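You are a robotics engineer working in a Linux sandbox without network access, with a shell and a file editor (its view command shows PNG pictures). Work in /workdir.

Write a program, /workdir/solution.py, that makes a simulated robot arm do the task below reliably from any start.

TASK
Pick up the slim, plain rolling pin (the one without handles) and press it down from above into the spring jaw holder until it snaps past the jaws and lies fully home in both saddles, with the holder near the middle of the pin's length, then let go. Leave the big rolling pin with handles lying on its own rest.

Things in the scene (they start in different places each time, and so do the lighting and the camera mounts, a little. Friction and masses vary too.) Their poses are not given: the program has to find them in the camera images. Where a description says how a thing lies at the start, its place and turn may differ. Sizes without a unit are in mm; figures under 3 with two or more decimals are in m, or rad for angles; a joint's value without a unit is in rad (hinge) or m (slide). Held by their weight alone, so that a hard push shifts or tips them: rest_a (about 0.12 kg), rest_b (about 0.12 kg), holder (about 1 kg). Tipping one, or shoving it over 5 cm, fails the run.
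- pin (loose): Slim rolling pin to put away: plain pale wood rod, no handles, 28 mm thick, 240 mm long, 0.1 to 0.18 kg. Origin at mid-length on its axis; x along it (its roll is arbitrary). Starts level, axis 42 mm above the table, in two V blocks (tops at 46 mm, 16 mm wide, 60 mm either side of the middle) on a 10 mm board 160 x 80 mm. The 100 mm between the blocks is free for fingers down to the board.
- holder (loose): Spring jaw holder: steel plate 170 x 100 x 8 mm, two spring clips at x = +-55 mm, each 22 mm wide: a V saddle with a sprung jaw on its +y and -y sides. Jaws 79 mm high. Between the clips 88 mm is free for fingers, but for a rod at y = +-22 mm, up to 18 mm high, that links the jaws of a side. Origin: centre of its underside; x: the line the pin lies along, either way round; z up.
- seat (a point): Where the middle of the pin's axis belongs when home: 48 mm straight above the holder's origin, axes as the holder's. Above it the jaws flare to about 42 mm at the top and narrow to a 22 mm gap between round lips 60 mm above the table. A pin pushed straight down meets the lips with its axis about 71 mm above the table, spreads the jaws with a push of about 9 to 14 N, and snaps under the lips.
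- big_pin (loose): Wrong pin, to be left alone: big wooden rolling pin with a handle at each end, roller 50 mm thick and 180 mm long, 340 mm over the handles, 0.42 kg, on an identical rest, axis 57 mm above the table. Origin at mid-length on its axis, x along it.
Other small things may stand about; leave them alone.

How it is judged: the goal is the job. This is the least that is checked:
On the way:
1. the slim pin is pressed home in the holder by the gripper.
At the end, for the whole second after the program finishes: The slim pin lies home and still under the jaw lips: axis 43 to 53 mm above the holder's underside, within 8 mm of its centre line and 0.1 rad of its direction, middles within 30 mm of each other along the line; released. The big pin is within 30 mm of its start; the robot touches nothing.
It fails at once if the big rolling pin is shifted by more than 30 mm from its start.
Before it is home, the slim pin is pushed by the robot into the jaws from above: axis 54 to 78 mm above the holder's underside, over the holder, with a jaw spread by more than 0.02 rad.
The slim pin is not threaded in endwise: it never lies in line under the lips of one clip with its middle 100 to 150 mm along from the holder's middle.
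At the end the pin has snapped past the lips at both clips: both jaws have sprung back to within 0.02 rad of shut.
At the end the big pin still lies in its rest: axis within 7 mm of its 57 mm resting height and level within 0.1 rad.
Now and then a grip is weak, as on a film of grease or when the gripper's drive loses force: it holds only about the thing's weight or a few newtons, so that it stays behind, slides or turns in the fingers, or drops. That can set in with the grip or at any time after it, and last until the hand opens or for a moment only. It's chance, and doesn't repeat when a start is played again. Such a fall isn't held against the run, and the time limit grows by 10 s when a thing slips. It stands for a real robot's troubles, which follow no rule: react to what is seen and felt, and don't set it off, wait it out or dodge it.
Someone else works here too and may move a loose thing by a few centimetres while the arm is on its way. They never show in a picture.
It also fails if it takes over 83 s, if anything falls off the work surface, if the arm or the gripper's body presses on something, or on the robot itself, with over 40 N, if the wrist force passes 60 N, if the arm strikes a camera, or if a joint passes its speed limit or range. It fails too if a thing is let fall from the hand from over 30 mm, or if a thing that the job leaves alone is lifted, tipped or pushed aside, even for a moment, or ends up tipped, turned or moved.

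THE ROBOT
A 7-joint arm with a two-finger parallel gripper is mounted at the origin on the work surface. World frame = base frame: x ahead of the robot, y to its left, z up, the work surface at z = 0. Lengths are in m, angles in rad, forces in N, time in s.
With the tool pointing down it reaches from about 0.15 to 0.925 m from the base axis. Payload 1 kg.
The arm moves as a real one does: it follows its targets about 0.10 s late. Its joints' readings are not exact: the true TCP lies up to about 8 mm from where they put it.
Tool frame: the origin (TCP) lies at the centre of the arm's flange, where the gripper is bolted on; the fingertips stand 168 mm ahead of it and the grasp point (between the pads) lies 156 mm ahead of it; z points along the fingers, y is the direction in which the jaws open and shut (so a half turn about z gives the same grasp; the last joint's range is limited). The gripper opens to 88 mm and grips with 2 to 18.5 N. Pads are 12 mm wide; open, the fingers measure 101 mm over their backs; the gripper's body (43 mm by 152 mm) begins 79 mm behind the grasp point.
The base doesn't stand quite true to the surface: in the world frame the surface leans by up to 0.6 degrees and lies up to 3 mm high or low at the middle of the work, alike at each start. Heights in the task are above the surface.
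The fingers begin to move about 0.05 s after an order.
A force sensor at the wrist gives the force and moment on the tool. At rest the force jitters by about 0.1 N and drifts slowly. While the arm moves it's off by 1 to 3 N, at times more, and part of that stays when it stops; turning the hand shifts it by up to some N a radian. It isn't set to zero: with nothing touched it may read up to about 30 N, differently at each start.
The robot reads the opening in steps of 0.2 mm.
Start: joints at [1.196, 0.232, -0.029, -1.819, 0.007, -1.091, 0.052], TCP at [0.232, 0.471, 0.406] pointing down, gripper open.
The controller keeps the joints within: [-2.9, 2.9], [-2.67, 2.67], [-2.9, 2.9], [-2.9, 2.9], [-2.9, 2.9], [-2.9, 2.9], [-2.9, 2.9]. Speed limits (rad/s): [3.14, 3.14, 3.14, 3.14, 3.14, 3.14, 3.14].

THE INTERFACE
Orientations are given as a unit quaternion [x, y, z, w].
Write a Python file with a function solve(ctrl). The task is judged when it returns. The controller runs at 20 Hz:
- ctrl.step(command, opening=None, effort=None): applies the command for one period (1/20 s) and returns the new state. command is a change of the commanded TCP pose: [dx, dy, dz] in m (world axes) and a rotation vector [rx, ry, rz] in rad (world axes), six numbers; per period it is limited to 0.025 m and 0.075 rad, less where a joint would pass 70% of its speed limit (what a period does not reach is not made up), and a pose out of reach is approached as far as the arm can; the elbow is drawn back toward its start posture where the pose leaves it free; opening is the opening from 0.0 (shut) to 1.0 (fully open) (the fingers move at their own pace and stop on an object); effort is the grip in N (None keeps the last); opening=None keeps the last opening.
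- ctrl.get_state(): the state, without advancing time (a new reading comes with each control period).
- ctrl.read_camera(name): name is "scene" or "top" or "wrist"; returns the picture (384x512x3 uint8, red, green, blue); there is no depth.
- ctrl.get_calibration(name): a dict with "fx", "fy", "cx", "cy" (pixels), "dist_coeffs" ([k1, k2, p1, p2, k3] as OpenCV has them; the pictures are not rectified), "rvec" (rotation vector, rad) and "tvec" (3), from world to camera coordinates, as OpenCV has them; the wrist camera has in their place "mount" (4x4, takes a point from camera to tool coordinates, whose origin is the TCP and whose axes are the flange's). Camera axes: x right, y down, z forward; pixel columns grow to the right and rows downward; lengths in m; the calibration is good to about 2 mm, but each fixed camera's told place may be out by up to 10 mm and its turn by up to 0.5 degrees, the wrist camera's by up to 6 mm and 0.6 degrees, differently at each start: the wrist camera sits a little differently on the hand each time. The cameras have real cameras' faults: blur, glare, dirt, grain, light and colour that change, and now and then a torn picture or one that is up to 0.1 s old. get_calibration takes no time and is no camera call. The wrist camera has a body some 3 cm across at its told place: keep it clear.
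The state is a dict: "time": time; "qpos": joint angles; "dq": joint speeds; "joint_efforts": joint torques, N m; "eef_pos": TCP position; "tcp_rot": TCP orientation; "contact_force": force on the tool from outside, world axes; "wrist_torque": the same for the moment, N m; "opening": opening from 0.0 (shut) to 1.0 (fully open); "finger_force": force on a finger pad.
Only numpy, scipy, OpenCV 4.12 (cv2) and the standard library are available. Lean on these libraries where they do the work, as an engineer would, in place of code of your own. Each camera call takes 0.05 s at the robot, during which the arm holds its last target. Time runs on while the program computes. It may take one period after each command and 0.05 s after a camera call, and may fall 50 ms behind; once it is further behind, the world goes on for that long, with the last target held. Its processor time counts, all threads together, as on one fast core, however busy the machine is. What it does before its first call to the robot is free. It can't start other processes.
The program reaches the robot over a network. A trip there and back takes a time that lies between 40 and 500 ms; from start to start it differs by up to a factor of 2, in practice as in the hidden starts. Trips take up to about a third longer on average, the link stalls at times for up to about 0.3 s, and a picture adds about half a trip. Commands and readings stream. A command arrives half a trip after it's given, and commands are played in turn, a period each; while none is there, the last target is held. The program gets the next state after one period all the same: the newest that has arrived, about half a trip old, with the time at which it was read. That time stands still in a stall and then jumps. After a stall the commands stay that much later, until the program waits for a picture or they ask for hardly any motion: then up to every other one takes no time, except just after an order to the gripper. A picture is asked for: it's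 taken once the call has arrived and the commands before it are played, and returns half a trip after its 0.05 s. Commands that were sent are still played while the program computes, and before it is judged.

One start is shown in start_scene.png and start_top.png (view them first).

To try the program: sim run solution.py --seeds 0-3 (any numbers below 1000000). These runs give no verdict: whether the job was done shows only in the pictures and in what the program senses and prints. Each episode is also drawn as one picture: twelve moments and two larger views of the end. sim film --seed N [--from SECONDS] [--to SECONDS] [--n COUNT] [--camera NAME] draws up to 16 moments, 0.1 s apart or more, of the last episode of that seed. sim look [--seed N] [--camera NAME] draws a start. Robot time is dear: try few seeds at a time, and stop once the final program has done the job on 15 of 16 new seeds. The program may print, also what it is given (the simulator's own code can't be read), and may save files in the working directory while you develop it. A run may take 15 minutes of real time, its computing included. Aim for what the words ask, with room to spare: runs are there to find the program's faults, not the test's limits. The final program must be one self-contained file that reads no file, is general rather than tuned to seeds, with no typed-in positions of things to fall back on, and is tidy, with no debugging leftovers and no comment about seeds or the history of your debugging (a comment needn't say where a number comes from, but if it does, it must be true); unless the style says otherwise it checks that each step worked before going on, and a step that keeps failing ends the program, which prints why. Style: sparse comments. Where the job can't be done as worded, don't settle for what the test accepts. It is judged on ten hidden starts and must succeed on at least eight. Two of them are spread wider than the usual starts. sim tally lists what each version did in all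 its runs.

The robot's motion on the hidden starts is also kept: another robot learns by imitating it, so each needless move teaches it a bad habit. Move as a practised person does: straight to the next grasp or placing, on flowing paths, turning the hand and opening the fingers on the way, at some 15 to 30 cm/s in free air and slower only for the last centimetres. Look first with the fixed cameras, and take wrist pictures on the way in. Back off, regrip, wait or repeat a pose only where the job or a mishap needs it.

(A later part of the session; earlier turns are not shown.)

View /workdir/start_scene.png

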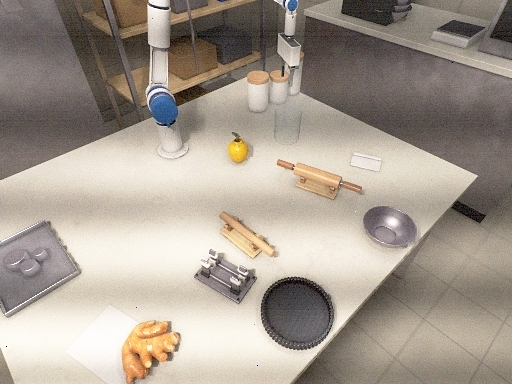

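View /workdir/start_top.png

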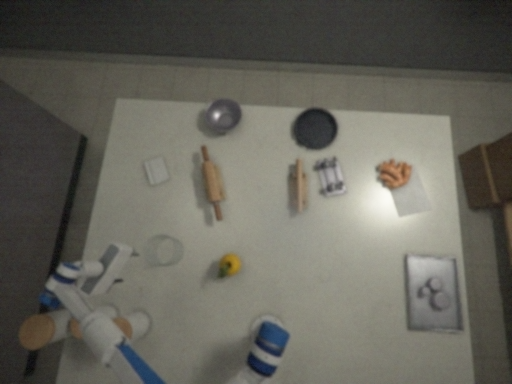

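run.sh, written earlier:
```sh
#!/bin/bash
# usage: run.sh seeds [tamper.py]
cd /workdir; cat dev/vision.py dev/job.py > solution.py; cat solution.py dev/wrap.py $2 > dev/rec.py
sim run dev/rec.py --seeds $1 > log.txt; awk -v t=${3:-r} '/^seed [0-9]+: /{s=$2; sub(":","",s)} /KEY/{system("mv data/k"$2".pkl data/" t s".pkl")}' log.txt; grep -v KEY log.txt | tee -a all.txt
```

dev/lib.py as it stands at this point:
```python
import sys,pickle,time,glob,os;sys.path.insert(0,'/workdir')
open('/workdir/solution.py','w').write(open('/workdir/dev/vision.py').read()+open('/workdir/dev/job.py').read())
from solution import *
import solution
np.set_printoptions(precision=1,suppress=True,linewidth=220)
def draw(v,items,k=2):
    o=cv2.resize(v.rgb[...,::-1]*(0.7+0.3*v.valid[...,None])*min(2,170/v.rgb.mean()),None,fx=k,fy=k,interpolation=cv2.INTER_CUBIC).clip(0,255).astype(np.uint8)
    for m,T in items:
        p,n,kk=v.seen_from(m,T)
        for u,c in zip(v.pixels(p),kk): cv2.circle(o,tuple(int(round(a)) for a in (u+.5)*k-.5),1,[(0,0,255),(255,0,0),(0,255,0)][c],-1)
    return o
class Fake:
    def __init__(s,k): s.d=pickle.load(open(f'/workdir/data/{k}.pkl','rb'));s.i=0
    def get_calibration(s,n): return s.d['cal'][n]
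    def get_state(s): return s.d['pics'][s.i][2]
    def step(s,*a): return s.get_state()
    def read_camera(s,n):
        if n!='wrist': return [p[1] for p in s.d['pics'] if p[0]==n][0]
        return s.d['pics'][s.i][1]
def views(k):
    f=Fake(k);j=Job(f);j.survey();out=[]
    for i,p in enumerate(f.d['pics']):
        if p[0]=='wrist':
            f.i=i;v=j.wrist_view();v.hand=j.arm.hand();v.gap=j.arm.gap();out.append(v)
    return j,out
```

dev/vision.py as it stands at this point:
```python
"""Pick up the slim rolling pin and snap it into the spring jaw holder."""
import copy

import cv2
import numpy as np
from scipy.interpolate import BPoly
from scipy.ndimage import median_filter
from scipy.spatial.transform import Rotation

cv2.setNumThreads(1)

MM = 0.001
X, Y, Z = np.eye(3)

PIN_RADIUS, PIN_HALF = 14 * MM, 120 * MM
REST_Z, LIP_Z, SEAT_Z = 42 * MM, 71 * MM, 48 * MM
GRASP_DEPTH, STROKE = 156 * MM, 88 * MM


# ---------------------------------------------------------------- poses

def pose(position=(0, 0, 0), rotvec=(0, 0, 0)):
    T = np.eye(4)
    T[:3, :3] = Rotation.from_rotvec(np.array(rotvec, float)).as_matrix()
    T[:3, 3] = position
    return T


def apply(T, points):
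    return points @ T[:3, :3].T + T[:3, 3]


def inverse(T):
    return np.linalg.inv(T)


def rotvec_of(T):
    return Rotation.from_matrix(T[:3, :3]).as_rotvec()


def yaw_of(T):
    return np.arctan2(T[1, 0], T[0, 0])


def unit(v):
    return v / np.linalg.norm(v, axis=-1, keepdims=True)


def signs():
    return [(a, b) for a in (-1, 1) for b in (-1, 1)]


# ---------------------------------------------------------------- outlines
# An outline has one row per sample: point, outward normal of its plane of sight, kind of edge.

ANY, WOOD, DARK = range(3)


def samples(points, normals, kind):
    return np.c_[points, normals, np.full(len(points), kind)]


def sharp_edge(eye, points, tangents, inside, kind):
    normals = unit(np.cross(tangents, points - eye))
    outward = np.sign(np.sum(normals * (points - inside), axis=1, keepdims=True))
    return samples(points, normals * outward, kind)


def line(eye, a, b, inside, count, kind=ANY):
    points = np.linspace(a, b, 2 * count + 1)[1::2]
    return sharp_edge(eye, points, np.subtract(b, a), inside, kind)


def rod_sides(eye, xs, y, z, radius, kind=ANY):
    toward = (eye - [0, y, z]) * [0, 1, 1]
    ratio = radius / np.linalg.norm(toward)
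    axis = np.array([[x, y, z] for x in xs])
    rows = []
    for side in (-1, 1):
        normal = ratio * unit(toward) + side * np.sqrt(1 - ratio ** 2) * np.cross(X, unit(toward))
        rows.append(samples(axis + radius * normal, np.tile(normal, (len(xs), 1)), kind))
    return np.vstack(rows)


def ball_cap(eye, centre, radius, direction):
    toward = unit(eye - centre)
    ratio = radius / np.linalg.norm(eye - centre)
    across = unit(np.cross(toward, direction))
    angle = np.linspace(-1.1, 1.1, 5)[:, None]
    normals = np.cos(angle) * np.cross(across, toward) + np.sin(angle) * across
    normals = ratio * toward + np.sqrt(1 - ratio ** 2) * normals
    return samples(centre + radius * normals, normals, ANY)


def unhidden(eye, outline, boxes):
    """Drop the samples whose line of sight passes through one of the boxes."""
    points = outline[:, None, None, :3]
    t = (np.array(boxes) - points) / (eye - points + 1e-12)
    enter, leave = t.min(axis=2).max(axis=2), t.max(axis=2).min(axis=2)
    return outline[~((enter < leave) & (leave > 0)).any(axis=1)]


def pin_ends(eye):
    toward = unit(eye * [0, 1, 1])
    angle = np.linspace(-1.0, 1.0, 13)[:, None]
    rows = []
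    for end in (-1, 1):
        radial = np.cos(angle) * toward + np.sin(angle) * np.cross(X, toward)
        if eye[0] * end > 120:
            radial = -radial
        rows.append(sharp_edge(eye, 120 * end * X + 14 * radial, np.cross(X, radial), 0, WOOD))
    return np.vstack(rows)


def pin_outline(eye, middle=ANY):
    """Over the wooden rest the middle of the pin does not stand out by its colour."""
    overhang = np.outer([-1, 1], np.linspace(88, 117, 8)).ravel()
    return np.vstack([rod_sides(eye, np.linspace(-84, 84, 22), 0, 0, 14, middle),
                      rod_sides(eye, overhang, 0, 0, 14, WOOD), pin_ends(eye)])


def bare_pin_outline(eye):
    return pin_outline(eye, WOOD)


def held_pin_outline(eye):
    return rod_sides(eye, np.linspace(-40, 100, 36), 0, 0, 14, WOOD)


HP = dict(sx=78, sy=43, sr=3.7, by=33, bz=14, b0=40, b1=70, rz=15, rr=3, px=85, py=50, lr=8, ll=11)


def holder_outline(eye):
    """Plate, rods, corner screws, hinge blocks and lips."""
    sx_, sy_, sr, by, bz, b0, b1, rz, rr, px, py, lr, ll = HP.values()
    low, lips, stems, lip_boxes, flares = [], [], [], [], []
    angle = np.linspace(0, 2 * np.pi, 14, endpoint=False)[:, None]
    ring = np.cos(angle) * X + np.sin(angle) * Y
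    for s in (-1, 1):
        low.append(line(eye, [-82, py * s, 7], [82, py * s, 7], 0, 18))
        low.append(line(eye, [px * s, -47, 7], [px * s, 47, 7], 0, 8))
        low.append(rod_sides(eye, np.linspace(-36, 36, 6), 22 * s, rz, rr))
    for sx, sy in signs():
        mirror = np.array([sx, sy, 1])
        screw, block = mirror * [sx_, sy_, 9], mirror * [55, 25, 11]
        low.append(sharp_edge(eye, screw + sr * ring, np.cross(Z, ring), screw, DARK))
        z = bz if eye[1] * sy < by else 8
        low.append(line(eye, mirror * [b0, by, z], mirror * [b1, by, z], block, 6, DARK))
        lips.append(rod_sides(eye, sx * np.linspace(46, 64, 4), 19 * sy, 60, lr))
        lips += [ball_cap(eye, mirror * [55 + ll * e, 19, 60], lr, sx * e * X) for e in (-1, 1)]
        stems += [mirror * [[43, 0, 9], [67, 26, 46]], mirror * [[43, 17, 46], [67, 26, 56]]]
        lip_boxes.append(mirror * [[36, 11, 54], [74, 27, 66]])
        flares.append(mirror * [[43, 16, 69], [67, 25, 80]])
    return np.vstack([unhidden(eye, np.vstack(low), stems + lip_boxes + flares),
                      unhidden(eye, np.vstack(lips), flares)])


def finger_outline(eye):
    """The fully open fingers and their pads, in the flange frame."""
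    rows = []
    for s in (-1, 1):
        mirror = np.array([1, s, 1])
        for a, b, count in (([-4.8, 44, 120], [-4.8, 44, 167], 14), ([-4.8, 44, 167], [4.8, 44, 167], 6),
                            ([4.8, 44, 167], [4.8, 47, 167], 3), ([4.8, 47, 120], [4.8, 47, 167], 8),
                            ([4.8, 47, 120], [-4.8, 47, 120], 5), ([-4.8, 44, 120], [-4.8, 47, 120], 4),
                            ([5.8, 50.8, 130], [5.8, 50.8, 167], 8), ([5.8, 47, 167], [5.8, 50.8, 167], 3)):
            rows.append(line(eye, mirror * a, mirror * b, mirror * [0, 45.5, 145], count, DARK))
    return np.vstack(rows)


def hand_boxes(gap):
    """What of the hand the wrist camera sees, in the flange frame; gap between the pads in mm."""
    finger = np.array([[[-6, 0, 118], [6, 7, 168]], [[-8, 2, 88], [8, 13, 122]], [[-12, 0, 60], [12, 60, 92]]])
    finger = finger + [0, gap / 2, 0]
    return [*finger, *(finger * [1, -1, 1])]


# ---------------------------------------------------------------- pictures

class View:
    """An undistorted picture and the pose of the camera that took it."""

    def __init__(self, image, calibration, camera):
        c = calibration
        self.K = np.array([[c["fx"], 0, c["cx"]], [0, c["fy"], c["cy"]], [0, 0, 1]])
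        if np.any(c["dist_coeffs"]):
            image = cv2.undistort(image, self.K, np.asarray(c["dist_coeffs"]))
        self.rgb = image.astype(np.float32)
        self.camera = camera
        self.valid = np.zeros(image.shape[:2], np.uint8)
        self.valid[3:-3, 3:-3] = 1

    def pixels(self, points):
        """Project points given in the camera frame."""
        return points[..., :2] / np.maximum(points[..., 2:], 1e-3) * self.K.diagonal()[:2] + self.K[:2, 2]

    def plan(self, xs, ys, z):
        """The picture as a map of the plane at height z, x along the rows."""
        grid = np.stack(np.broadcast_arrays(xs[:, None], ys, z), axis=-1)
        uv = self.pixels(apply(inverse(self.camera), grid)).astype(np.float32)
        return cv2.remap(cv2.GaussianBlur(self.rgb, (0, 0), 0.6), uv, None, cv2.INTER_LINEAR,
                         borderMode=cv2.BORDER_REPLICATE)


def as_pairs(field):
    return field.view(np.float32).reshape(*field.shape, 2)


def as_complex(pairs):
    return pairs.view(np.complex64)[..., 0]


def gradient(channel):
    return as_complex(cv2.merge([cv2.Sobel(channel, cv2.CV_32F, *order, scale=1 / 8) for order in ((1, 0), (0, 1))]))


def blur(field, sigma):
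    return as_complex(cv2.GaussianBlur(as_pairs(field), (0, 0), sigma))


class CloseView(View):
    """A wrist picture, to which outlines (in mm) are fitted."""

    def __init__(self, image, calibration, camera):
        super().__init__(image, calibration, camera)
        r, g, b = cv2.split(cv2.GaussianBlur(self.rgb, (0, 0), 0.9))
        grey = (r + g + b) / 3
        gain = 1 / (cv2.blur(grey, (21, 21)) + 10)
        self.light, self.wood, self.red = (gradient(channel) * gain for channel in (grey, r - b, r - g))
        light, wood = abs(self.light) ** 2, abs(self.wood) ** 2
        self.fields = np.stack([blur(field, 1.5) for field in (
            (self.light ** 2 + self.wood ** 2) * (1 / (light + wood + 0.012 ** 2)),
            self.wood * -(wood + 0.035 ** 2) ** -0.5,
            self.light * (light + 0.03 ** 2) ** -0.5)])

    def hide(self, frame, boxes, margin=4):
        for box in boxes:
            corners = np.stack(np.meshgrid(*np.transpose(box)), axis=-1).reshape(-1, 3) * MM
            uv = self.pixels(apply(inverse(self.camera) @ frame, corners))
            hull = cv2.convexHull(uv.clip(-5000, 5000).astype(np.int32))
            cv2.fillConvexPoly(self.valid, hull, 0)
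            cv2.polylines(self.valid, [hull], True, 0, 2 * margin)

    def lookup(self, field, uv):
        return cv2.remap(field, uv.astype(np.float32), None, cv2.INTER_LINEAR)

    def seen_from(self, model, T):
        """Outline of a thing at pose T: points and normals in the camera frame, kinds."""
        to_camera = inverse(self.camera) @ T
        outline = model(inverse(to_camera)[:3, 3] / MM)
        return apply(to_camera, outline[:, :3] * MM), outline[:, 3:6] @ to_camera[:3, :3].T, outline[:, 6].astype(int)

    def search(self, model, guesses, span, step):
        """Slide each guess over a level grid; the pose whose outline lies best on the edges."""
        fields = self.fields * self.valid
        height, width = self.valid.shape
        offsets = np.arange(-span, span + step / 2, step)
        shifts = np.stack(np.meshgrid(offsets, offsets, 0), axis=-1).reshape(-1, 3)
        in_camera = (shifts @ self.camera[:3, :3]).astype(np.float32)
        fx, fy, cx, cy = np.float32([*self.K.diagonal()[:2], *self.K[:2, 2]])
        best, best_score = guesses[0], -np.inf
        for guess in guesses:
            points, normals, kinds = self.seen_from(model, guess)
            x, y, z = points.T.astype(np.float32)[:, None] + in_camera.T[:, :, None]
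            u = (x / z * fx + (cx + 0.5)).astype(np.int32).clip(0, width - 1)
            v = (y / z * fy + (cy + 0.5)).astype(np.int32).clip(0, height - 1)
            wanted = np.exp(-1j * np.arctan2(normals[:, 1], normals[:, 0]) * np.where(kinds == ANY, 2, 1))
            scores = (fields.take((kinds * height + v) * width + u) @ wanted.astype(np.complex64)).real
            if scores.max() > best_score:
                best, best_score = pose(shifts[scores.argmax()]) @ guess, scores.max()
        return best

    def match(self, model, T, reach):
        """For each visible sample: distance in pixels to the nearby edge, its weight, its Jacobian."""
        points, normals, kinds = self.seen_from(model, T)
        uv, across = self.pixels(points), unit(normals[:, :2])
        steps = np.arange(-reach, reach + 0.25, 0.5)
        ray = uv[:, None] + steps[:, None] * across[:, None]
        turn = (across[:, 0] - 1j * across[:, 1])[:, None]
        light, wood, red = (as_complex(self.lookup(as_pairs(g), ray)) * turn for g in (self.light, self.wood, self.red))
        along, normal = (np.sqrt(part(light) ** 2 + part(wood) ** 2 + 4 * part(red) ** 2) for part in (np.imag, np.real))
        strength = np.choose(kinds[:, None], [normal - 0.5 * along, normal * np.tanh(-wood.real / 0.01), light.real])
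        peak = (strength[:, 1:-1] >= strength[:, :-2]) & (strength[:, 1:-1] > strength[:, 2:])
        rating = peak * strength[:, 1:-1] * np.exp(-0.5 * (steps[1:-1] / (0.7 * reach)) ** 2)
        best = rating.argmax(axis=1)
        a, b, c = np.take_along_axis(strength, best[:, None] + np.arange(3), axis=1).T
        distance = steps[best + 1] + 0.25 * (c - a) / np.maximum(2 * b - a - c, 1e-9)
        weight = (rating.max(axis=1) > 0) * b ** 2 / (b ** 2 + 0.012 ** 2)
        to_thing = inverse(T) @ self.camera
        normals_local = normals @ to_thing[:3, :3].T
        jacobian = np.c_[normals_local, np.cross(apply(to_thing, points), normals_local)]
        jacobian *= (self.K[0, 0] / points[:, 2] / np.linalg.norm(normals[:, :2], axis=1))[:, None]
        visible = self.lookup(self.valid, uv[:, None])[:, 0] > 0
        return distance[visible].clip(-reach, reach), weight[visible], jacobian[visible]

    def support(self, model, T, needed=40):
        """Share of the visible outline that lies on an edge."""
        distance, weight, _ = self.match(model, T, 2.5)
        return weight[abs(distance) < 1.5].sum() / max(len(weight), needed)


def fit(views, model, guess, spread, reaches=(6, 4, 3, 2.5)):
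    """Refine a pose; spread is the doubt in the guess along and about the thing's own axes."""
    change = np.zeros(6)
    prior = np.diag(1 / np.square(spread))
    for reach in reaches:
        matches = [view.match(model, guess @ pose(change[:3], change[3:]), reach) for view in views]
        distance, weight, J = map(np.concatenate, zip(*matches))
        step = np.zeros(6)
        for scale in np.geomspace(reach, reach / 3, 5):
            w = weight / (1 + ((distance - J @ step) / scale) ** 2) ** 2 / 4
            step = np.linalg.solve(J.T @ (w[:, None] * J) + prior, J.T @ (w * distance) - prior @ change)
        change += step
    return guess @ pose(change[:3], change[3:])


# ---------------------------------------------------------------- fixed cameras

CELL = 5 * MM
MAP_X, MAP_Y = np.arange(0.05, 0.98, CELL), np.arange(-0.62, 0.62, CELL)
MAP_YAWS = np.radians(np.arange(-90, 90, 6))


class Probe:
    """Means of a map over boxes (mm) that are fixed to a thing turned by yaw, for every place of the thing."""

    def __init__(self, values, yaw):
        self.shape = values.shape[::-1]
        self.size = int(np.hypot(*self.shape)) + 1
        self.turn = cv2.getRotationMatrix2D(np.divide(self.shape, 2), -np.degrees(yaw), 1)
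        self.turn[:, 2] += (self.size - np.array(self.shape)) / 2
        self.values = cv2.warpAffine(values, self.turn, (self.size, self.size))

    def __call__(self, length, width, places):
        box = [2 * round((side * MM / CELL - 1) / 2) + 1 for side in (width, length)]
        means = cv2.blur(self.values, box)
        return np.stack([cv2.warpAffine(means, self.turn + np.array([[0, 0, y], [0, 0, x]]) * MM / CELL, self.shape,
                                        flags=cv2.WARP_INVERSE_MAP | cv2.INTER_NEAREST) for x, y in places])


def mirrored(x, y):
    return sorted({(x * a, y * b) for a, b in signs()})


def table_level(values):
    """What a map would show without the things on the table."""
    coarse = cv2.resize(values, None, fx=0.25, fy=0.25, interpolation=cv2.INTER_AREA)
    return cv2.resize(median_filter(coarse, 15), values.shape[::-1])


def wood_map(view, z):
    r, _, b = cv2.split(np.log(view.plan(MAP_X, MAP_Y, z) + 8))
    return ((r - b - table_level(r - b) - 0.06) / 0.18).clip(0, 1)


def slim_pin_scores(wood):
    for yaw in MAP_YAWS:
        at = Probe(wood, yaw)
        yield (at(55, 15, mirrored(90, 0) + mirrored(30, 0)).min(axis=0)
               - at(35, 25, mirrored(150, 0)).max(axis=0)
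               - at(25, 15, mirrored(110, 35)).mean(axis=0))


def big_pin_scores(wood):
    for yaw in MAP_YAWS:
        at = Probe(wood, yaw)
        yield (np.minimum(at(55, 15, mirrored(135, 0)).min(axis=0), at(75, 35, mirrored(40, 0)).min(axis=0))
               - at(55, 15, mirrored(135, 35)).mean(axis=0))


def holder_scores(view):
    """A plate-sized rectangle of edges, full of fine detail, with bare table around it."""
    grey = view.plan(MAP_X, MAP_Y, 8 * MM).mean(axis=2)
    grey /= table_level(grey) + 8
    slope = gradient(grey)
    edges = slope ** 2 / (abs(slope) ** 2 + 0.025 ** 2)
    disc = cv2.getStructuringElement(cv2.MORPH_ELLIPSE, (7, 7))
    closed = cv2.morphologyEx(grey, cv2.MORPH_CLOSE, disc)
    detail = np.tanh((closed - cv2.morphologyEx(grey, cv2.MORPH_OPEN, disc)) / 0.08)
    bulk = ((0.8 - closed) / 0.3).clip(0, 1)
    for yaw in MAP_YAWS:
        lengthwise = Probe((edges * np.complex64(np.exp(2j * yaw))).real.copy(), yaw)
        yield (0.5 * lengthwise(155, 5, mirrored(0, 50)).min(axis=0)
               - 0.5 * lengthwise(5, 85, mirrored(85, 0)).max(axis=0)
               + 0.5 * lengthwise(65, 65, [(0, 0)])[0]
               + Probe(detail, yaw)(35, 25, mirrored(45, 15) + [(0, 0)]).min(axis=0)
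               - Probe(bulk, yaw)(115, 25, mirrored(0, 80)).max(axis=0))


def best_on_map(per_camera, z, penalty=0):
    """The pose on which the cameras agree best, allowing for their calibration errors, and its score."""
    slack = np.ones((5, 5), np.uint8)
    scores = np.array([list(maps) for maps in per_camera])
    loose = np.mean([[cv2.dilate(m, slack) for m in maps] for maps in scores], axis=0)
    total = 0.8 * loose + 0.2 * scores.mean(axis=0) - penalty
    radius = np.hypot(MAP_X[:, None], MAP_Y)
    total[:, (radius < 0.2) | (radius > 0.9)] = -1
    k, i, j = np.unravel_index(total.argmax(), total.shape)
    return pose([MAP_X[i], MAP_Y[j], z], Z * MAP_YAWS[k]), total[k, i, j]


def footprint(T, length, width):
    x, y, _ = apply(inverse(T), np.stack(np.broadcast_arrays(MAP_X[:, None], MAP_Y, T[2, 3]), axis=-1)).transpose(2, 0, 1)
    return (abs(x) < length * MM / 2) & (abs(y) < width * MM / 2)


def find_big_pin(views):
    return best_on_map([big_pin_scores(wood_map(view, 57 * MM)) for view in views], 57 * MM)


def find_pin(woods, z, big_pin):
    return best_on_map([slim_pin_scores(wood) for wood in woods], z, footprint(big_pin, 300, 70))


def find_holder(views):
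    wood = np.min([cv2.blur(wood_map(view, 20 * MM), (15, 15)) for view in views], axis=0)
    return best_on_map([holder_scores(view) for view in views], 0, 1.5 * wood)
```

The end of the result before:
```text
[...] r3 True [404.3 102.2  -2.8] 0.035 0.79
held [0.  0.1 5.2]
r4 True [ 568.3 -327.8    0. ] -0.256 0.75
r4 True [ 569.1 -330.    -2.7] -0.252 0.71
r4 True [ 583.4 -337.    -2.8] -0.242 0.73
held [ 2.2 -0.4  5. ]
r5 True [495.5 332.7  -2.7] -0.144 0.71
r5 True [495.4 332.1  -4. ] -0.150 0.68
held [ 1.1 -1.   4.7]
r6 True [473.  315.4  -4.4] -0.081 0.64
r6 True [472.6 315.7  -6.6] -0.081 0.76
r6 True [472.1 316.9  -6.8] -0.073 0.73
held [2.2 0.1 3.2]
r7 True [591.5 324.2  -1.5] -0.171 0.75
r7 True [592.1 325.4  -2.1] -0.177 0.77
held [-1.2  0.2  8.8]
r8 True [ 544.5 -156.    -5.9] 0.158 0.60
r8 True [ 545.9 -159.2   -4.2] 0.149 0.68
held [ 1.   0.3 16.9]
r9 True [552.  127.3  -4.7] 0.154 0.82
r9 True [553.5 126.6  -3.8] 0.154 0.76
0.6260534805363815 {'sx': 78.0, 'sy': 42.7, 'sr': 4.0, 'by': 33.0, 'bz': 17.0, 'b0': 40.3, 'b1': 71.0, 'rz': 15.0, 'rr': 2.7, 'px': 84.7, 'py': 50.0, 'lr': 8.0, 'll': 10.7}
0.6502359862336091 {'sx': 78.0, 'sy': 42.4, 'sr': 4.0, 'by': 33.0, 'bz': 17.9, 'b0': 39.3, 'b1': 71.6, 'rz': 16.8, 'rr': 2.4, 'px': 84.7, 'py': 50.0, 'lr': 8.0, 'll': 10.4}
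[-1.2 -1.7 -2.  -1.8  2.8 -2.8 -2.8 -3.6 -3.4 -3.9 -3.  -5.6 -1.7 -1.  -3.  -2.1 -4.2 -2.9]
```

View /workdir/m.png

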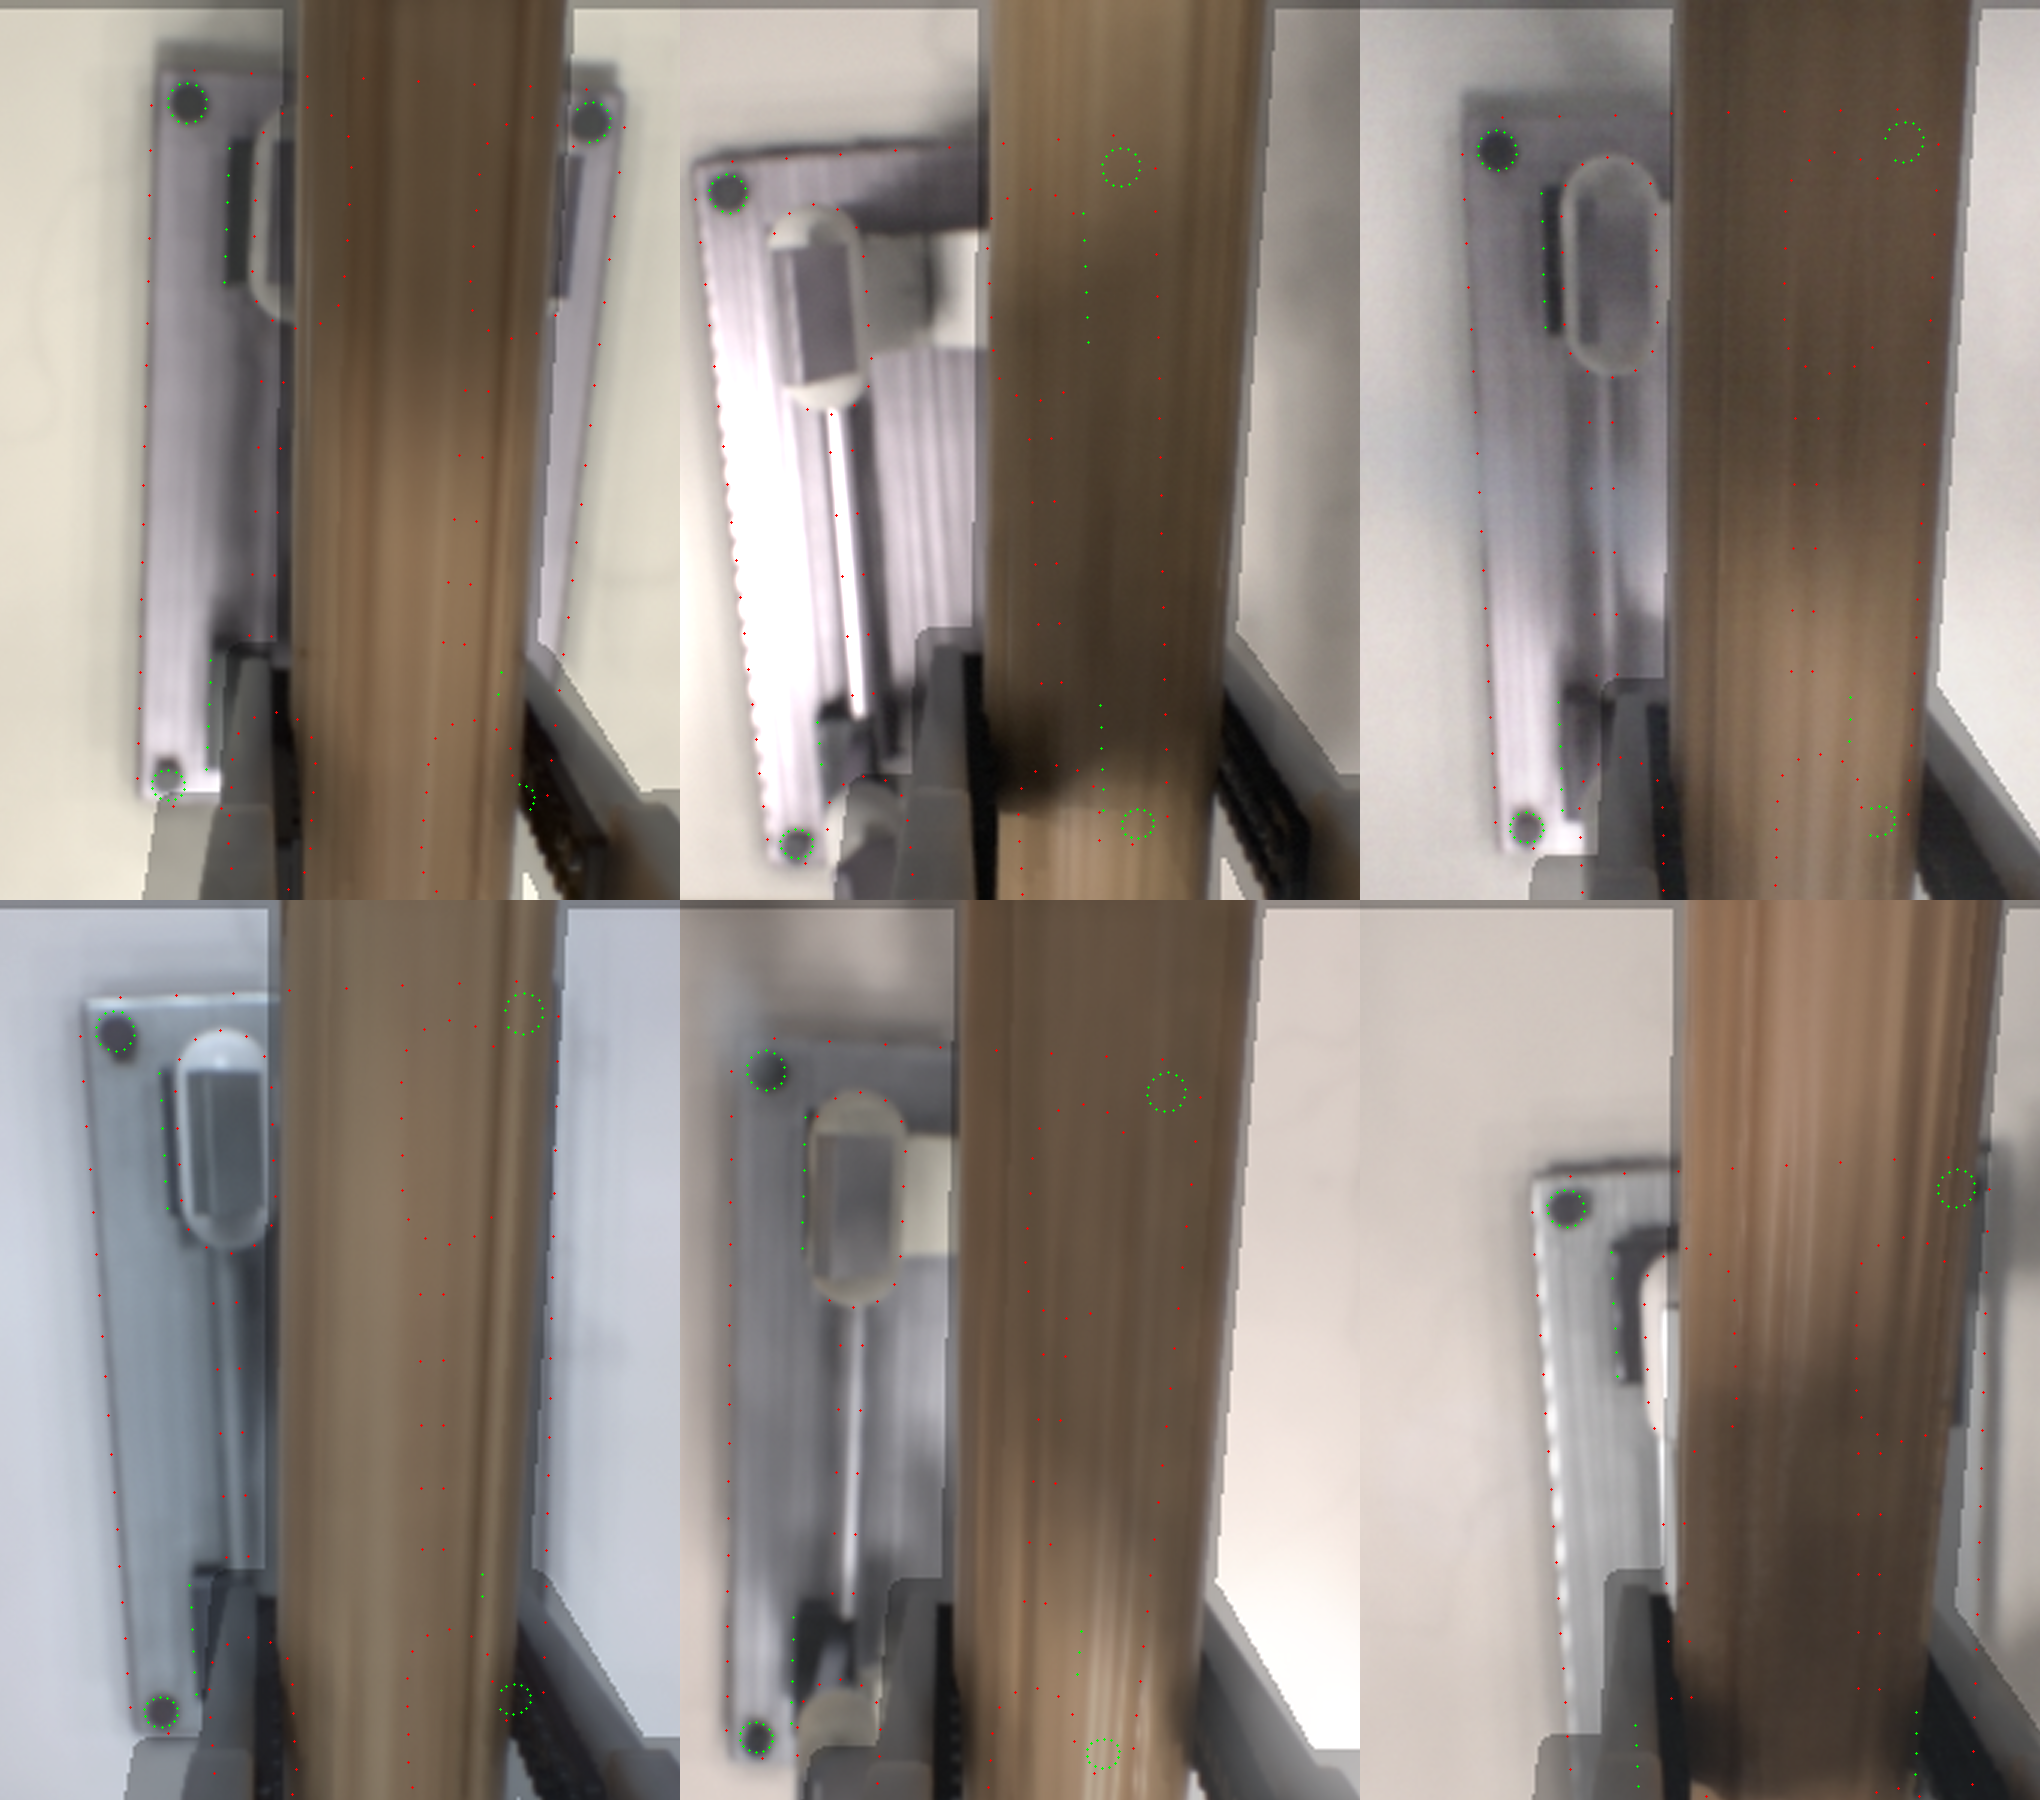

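```bash
cd /workdir; python3 - <<'E'
s=open('dev/vision.py').read()
a=s.index("HP = dict");b=s.index("def holder_outline");s=s[:a]+s[b:]
for x,y in [("    sx_, sy_, sr, by, bz, b0, b1, rz, rr, px, py, lr, ll = HP.values()\n",""),("py * s","50 * s"),("px * s","85 * s"),("22 * s, rz, rr","22 * s, 15, 2.7"),("[sx_, sy_, 9]","[78, 42.7, 9]"),("sr * ring","4 * ring"),("z = bz if eye[1] * sy < by else 8","z = 16 if eye[1] * sy < 33 else 8"),("[b0, by, z]","[40, 33, z]"),("[b1, by, z]","[70, 33, z]"),("60, lr))","60, 8))"),("[55 + ll * e, 19, 60], lr,","[55 + 11 * e, 19, 60], 8,")]:
    assert x in s,x; s=s.replace(x,y)
open('dev/vision.py','w').write(s)
E
./run.sh 10-15
```

```text
seed 10: ran (15.33 s, 0.85 s of it while the program computed)
  peaks (forces smoothed over 0.04 s; joint_speed as a share of its limit): {'wrist_N': 17.24, 'joint_speed': 0.43}
  printed:
          map [ 640. -210.   57.] yaw 0.10 q 0.89
          map [595.  75.  42.] yaw 0.52 q 0.97
          map [530. 285.   0.] yaw -0.21 q 1.30
      4.6 finger_outline    [-2.5 -2.4  0.3] yaw -0.002 pitch 0.000  q 0.95
      4.6 pin_outline       [596.8  64.6  37.5] yaw 0.553 pitch 0.000  q 0.90
          ends 0.99
      9.2 held_pin_outline  [-0.   0.2  2.7] yaw -0.001 pitch 0.000  q 0.95
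      9.2 holder_outline    [533.3 277.8  -3.7] yaw -0.216 pitch 0.000  q 0.87
          press 0 stop-seat 1.1 cmd-seat -2.4 Fend 12.4 Fmax 12.4 lat 3.3
     13.8 bare_pin_outline  [534.6 278.6  42.9] yaw -0.215 pitch 0.007  q 0.96
     13.8 holder_outline    [534.8 278.4  -4.8] yaw -0.212 pitch 0.000  q 0.83
     13.8 bare_pin_outline  [534.5 278.6  43.1] yaw -0.213 pitch 0.001  q 0.95
          ends 0.99
          rel [-0.3  0.1 47.9] yaw -0.001 pitch 0.001
    The pin is home.
seed 11: ran (16.38 s, 0.82 s of it while the program computed)
  peaks (forces smoothed over 0.04 s; joint_speed as a share of its limit): {'wrist_N': 28.87, 'joint_speed': 0.23}
  printed:
          map [560.  10.  57.] yaw 0.10 q 0.74
          map [520. 340.  42.] yaw -0.21 q 0.82
          map [ 390. -320.    0.] yaw -0.31 q 1.25
      4.0 finger_outline    [-3.7  2.9 -1. ] yaw 0.002 pitch 0.000  q 0.93
      4.0 pin_outline       [528.2 343.7  37.6] yaw -0.271 pitch 0.000  q 0.98
          ends 0.99
     10.3 held_pin_outline  [-1.  -0.   1.8] yaw -0.001 pitch -0.000  q 0.99
     10.3 holder_outline    [ 399.8 -319.8   -3.1] yaw -0.288 pitch 0.001  q 0.66
          press 0 stop-seat 2.9 cmd-seat -2.0 Fend 19.8 Fmax 19.8 lat 5.0
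     14.8 bare_pin_outline  [ 401.4 -324.6   46.6] yaw -0.287 pitch 0.000  q 0.91
     14.8 holder_outline    [ 400.2 -325.3   -2.9] yaw -0.289 pitch -0.000  q 0.78
     14.8 bare_pin_outline  [ 401.4 -325.3   44.8] yaw -0.291 pitch 0.019  q 0.87
          ends 0.99
          rel [ 1.2  0.3 47.7] yaw -0.002 pitch 0.019
    The pin is home.
seed 12: ran (14.37 s, 0.82 s of it while the program computed)
  peaks (forces smoothed over 0.04 s; joint_speed as a share of its limit): {'wrist_N': 16.49, 'joint_speed': 0.22}
  printed:
          map [ 555. -220.   57.] yaw 0.10 q 0.90
          map [450.  15.  42.] yaw -0.21 q 0.85
          map [560. 180.   0.] yaw -0.21 q 0.95
      4.3 finger_outline    [ 2.6  0.8 -6.2] yaw -0.000 pitch 0.000  q 0.91
      4.3 pin_outline       [444.7  13.8  37.6] yaw -0.257 pitch 0.000  q 0.96
          ends 0.99
      8.6 held_pin_outline  [ 1.2 -0.2 -1.1] yaw -0.001 pitch 0.000  q 0.99
      8.6 holder_outline    [557.3 177.3  -4.1] yaw -0.200 pitch -0.000  q 0.87
          press 0 stop-seat 1.8 cmd-seat -2.1 Fend 14.5 Fmax 14.5 lat 3.4
     12.8 bare_pin_outline  [559.1 178.1  44. ] yaw -0.203 pitch 0.004  q 0.96
     12.8 holder_outline    [559.  177.9  -4.4] yaw -0.199 pitch 0.001  q 0.80
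     12.8 bare_pin_outline  [559. 178.  44.] yaw -0.201 pitch 0.000  q 0.96
          ends 0.99
          rel [-0.   0.2 48.4] yaw -0.002 pitch 0.000
    The pin is home.
seed 13: ran (15.2 s, 0.85 s of it while the program computed)
  peaks (forces smoothed over 0.04 s; joint_speed as a share of its limit): {'wrist_N': 13.99, 'joint_speed': 0.21}; upsets: ['holder was moved 32 mm at 8.0 s']
  printed:
          map [ 590. -255.   57.] yaw 0.21 q 0.98
          map [470. -80.  42.] yaw -0.10 q 0.88
          map [650. 245.   0.] yaw -0.10 q 1.26
      4.5 finger_outline    [ 0.6  4.1 -5.1] yaw -0.001 pitch 0.000  q 0.89
      4.5 pin_outline       [463.8 -86.7  37.7] yaw -0.158 pitch 0.000  q 0.93
          ends 0.99
      9.5 held_pin_outline  [ 0.1 -0.3  3.3] yaw -0.003 pitch -0.000  q 0.99
      9.5 holder_outline    [622.6 223.3  -3.6] yaw -0.159 pitch -0.000  q 0.78
          press 0 stop-seat 1.6 cmd-seat -2.0 Fend 13.0 Fmax 13.0 lat 2.8
     13.7 bare_pin_outline  [622.9 222.1  44.2] yaw -0.161 pitch 0.002  q 0.96
     13.7 holder_outline    [623.9 221.8  -3.7] yaw -0.160 pitch -0.000  q 0.85
     13.7 bare_pin_outline  [622.8 222.   44. ] yaw -0.161 pitch 0.003  q 0.96
          ends 0.99
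          rel [-1.1  0.  47.6] yaw -0.000 pitch 0.003
    The pin is home.
seed 14: ran (14.52 s, 0.83 s of it while the program computed)
  peaks (forces smoothed over 0.04 s; joint_speed as a share of its limit): {'wrist_N': 20.22, 'joint_speed': 0.2}
  printed:
          map [ 600. -255.   57.] yaw -0.21 q 0.78
          map [625. 315.  42.] yaw -0.10 q 0.94
          map [490. -70.   0.] yaw 0.21 q 1.31
      3.9 finger_outline    [-1.8  2.7 -3.3] yaw -0.001 pitch 0.000  q 0.90
      3.9 pin_outline       [628.  301.   37.6] yaw -0.101 pitch -0.000  q 0.94
          ends 0.99
      8.8 held_pin_outline  [-0.2 -0.5  2.2] yaw -0.001 pitch -0.000  q 0.96
      8.8 holder_outline    [493.4 -81.8  -3.1] yaw 0.210 pitch 0.000  q 0.83
          press 0 stop-seat 1.3 cmd-seat -2.0 Fend 19.9 Fmax 19.9 lat 4.8
     13.0 bare_pin_outline  [495.  -82.5  42.9] yaw 0.201 pitch 0.021  q 0.89
     13.0 holder_outline    [495.6 -82.5  -3.6] yaw 0.213 pitch 0.001  q 0.80
     13.0 bare_pin_outline  [494.7 -82.5  44.1] yaw 0.210 pitch -0.000  q 0.85
          ends 0.99
          rel [-0.9  0.2 47.7] yaw -0.003 pitch -0.000
    The pin is home.
seed 15: ran (15.57 s, 0.82 s of it while the program computed)
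  peaks (forces smoothed over 0.04 s; joint_speed as a share of its limit): {'wrist_N': 14.64, 'joint_speed': 0.19}
  printed:
          map [585. -20.  57.] yaw 0.42 q 0.99
          map [525. 255.  42.] yaw -0.10 q 0.95
          map [ 535. -345.    0.] yaw -0.21 q 1.34
      3.8 finger_outline    [ 1.6 -4.2 -6.2] yaw -0.001 pitch -0.000  q 0.93
      3.8 pin_outline       [522.  254.3  37.8] yaw -0.153 pitch -0.000  q 0.94
          ends 0.99
      9.8 held_pin_outline  [-2.  -0.3  0.7] yaw -0.001 pitch 0.000  q 0.96
      9.8 holder_outline    [ 536.6 -348.4   -0.7] yaw -0.288 pitch 0.000  q 0.80
          press 0 stop-seat 0.1 cmd-seat -2.8 Fend 12.1 Fmax 12.1 lat 3.2
     14.1 bare_pin_outline  [ 538.  -349.6   46.2] yaw -0.293 pitch 0.022  q 0.96
     14.1 holder_outline    [ 536.5 -349.     0.7] yaw -0.287 pitch 0.000  q 0.77
     14.1 bare_pin_outline  [ 537.8 -349.3   47. ] yaw -0.289 pitch 0.008  q 0.96
          ends 0.99
          rel [ 1.3  0.1 46.4] yaw -0.001 pitch 0.008
    The pin is home.
seed 10 drawn, picture: /workdir/pics/film_29_10.png
seed 11 drawn, picture: /workdir/pics/film_29_11.png
seed 12 drawn, picture: /workdir/pics/film_29_12.png
seed 13 drawn, picture: /workdir/pics/film_29_13.png
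seed 14 drawn, picture: /workdir/pics/film_29_14.png
seed 15 drawn, picture: /workdir/pics/film_29_15.png
6 run
```

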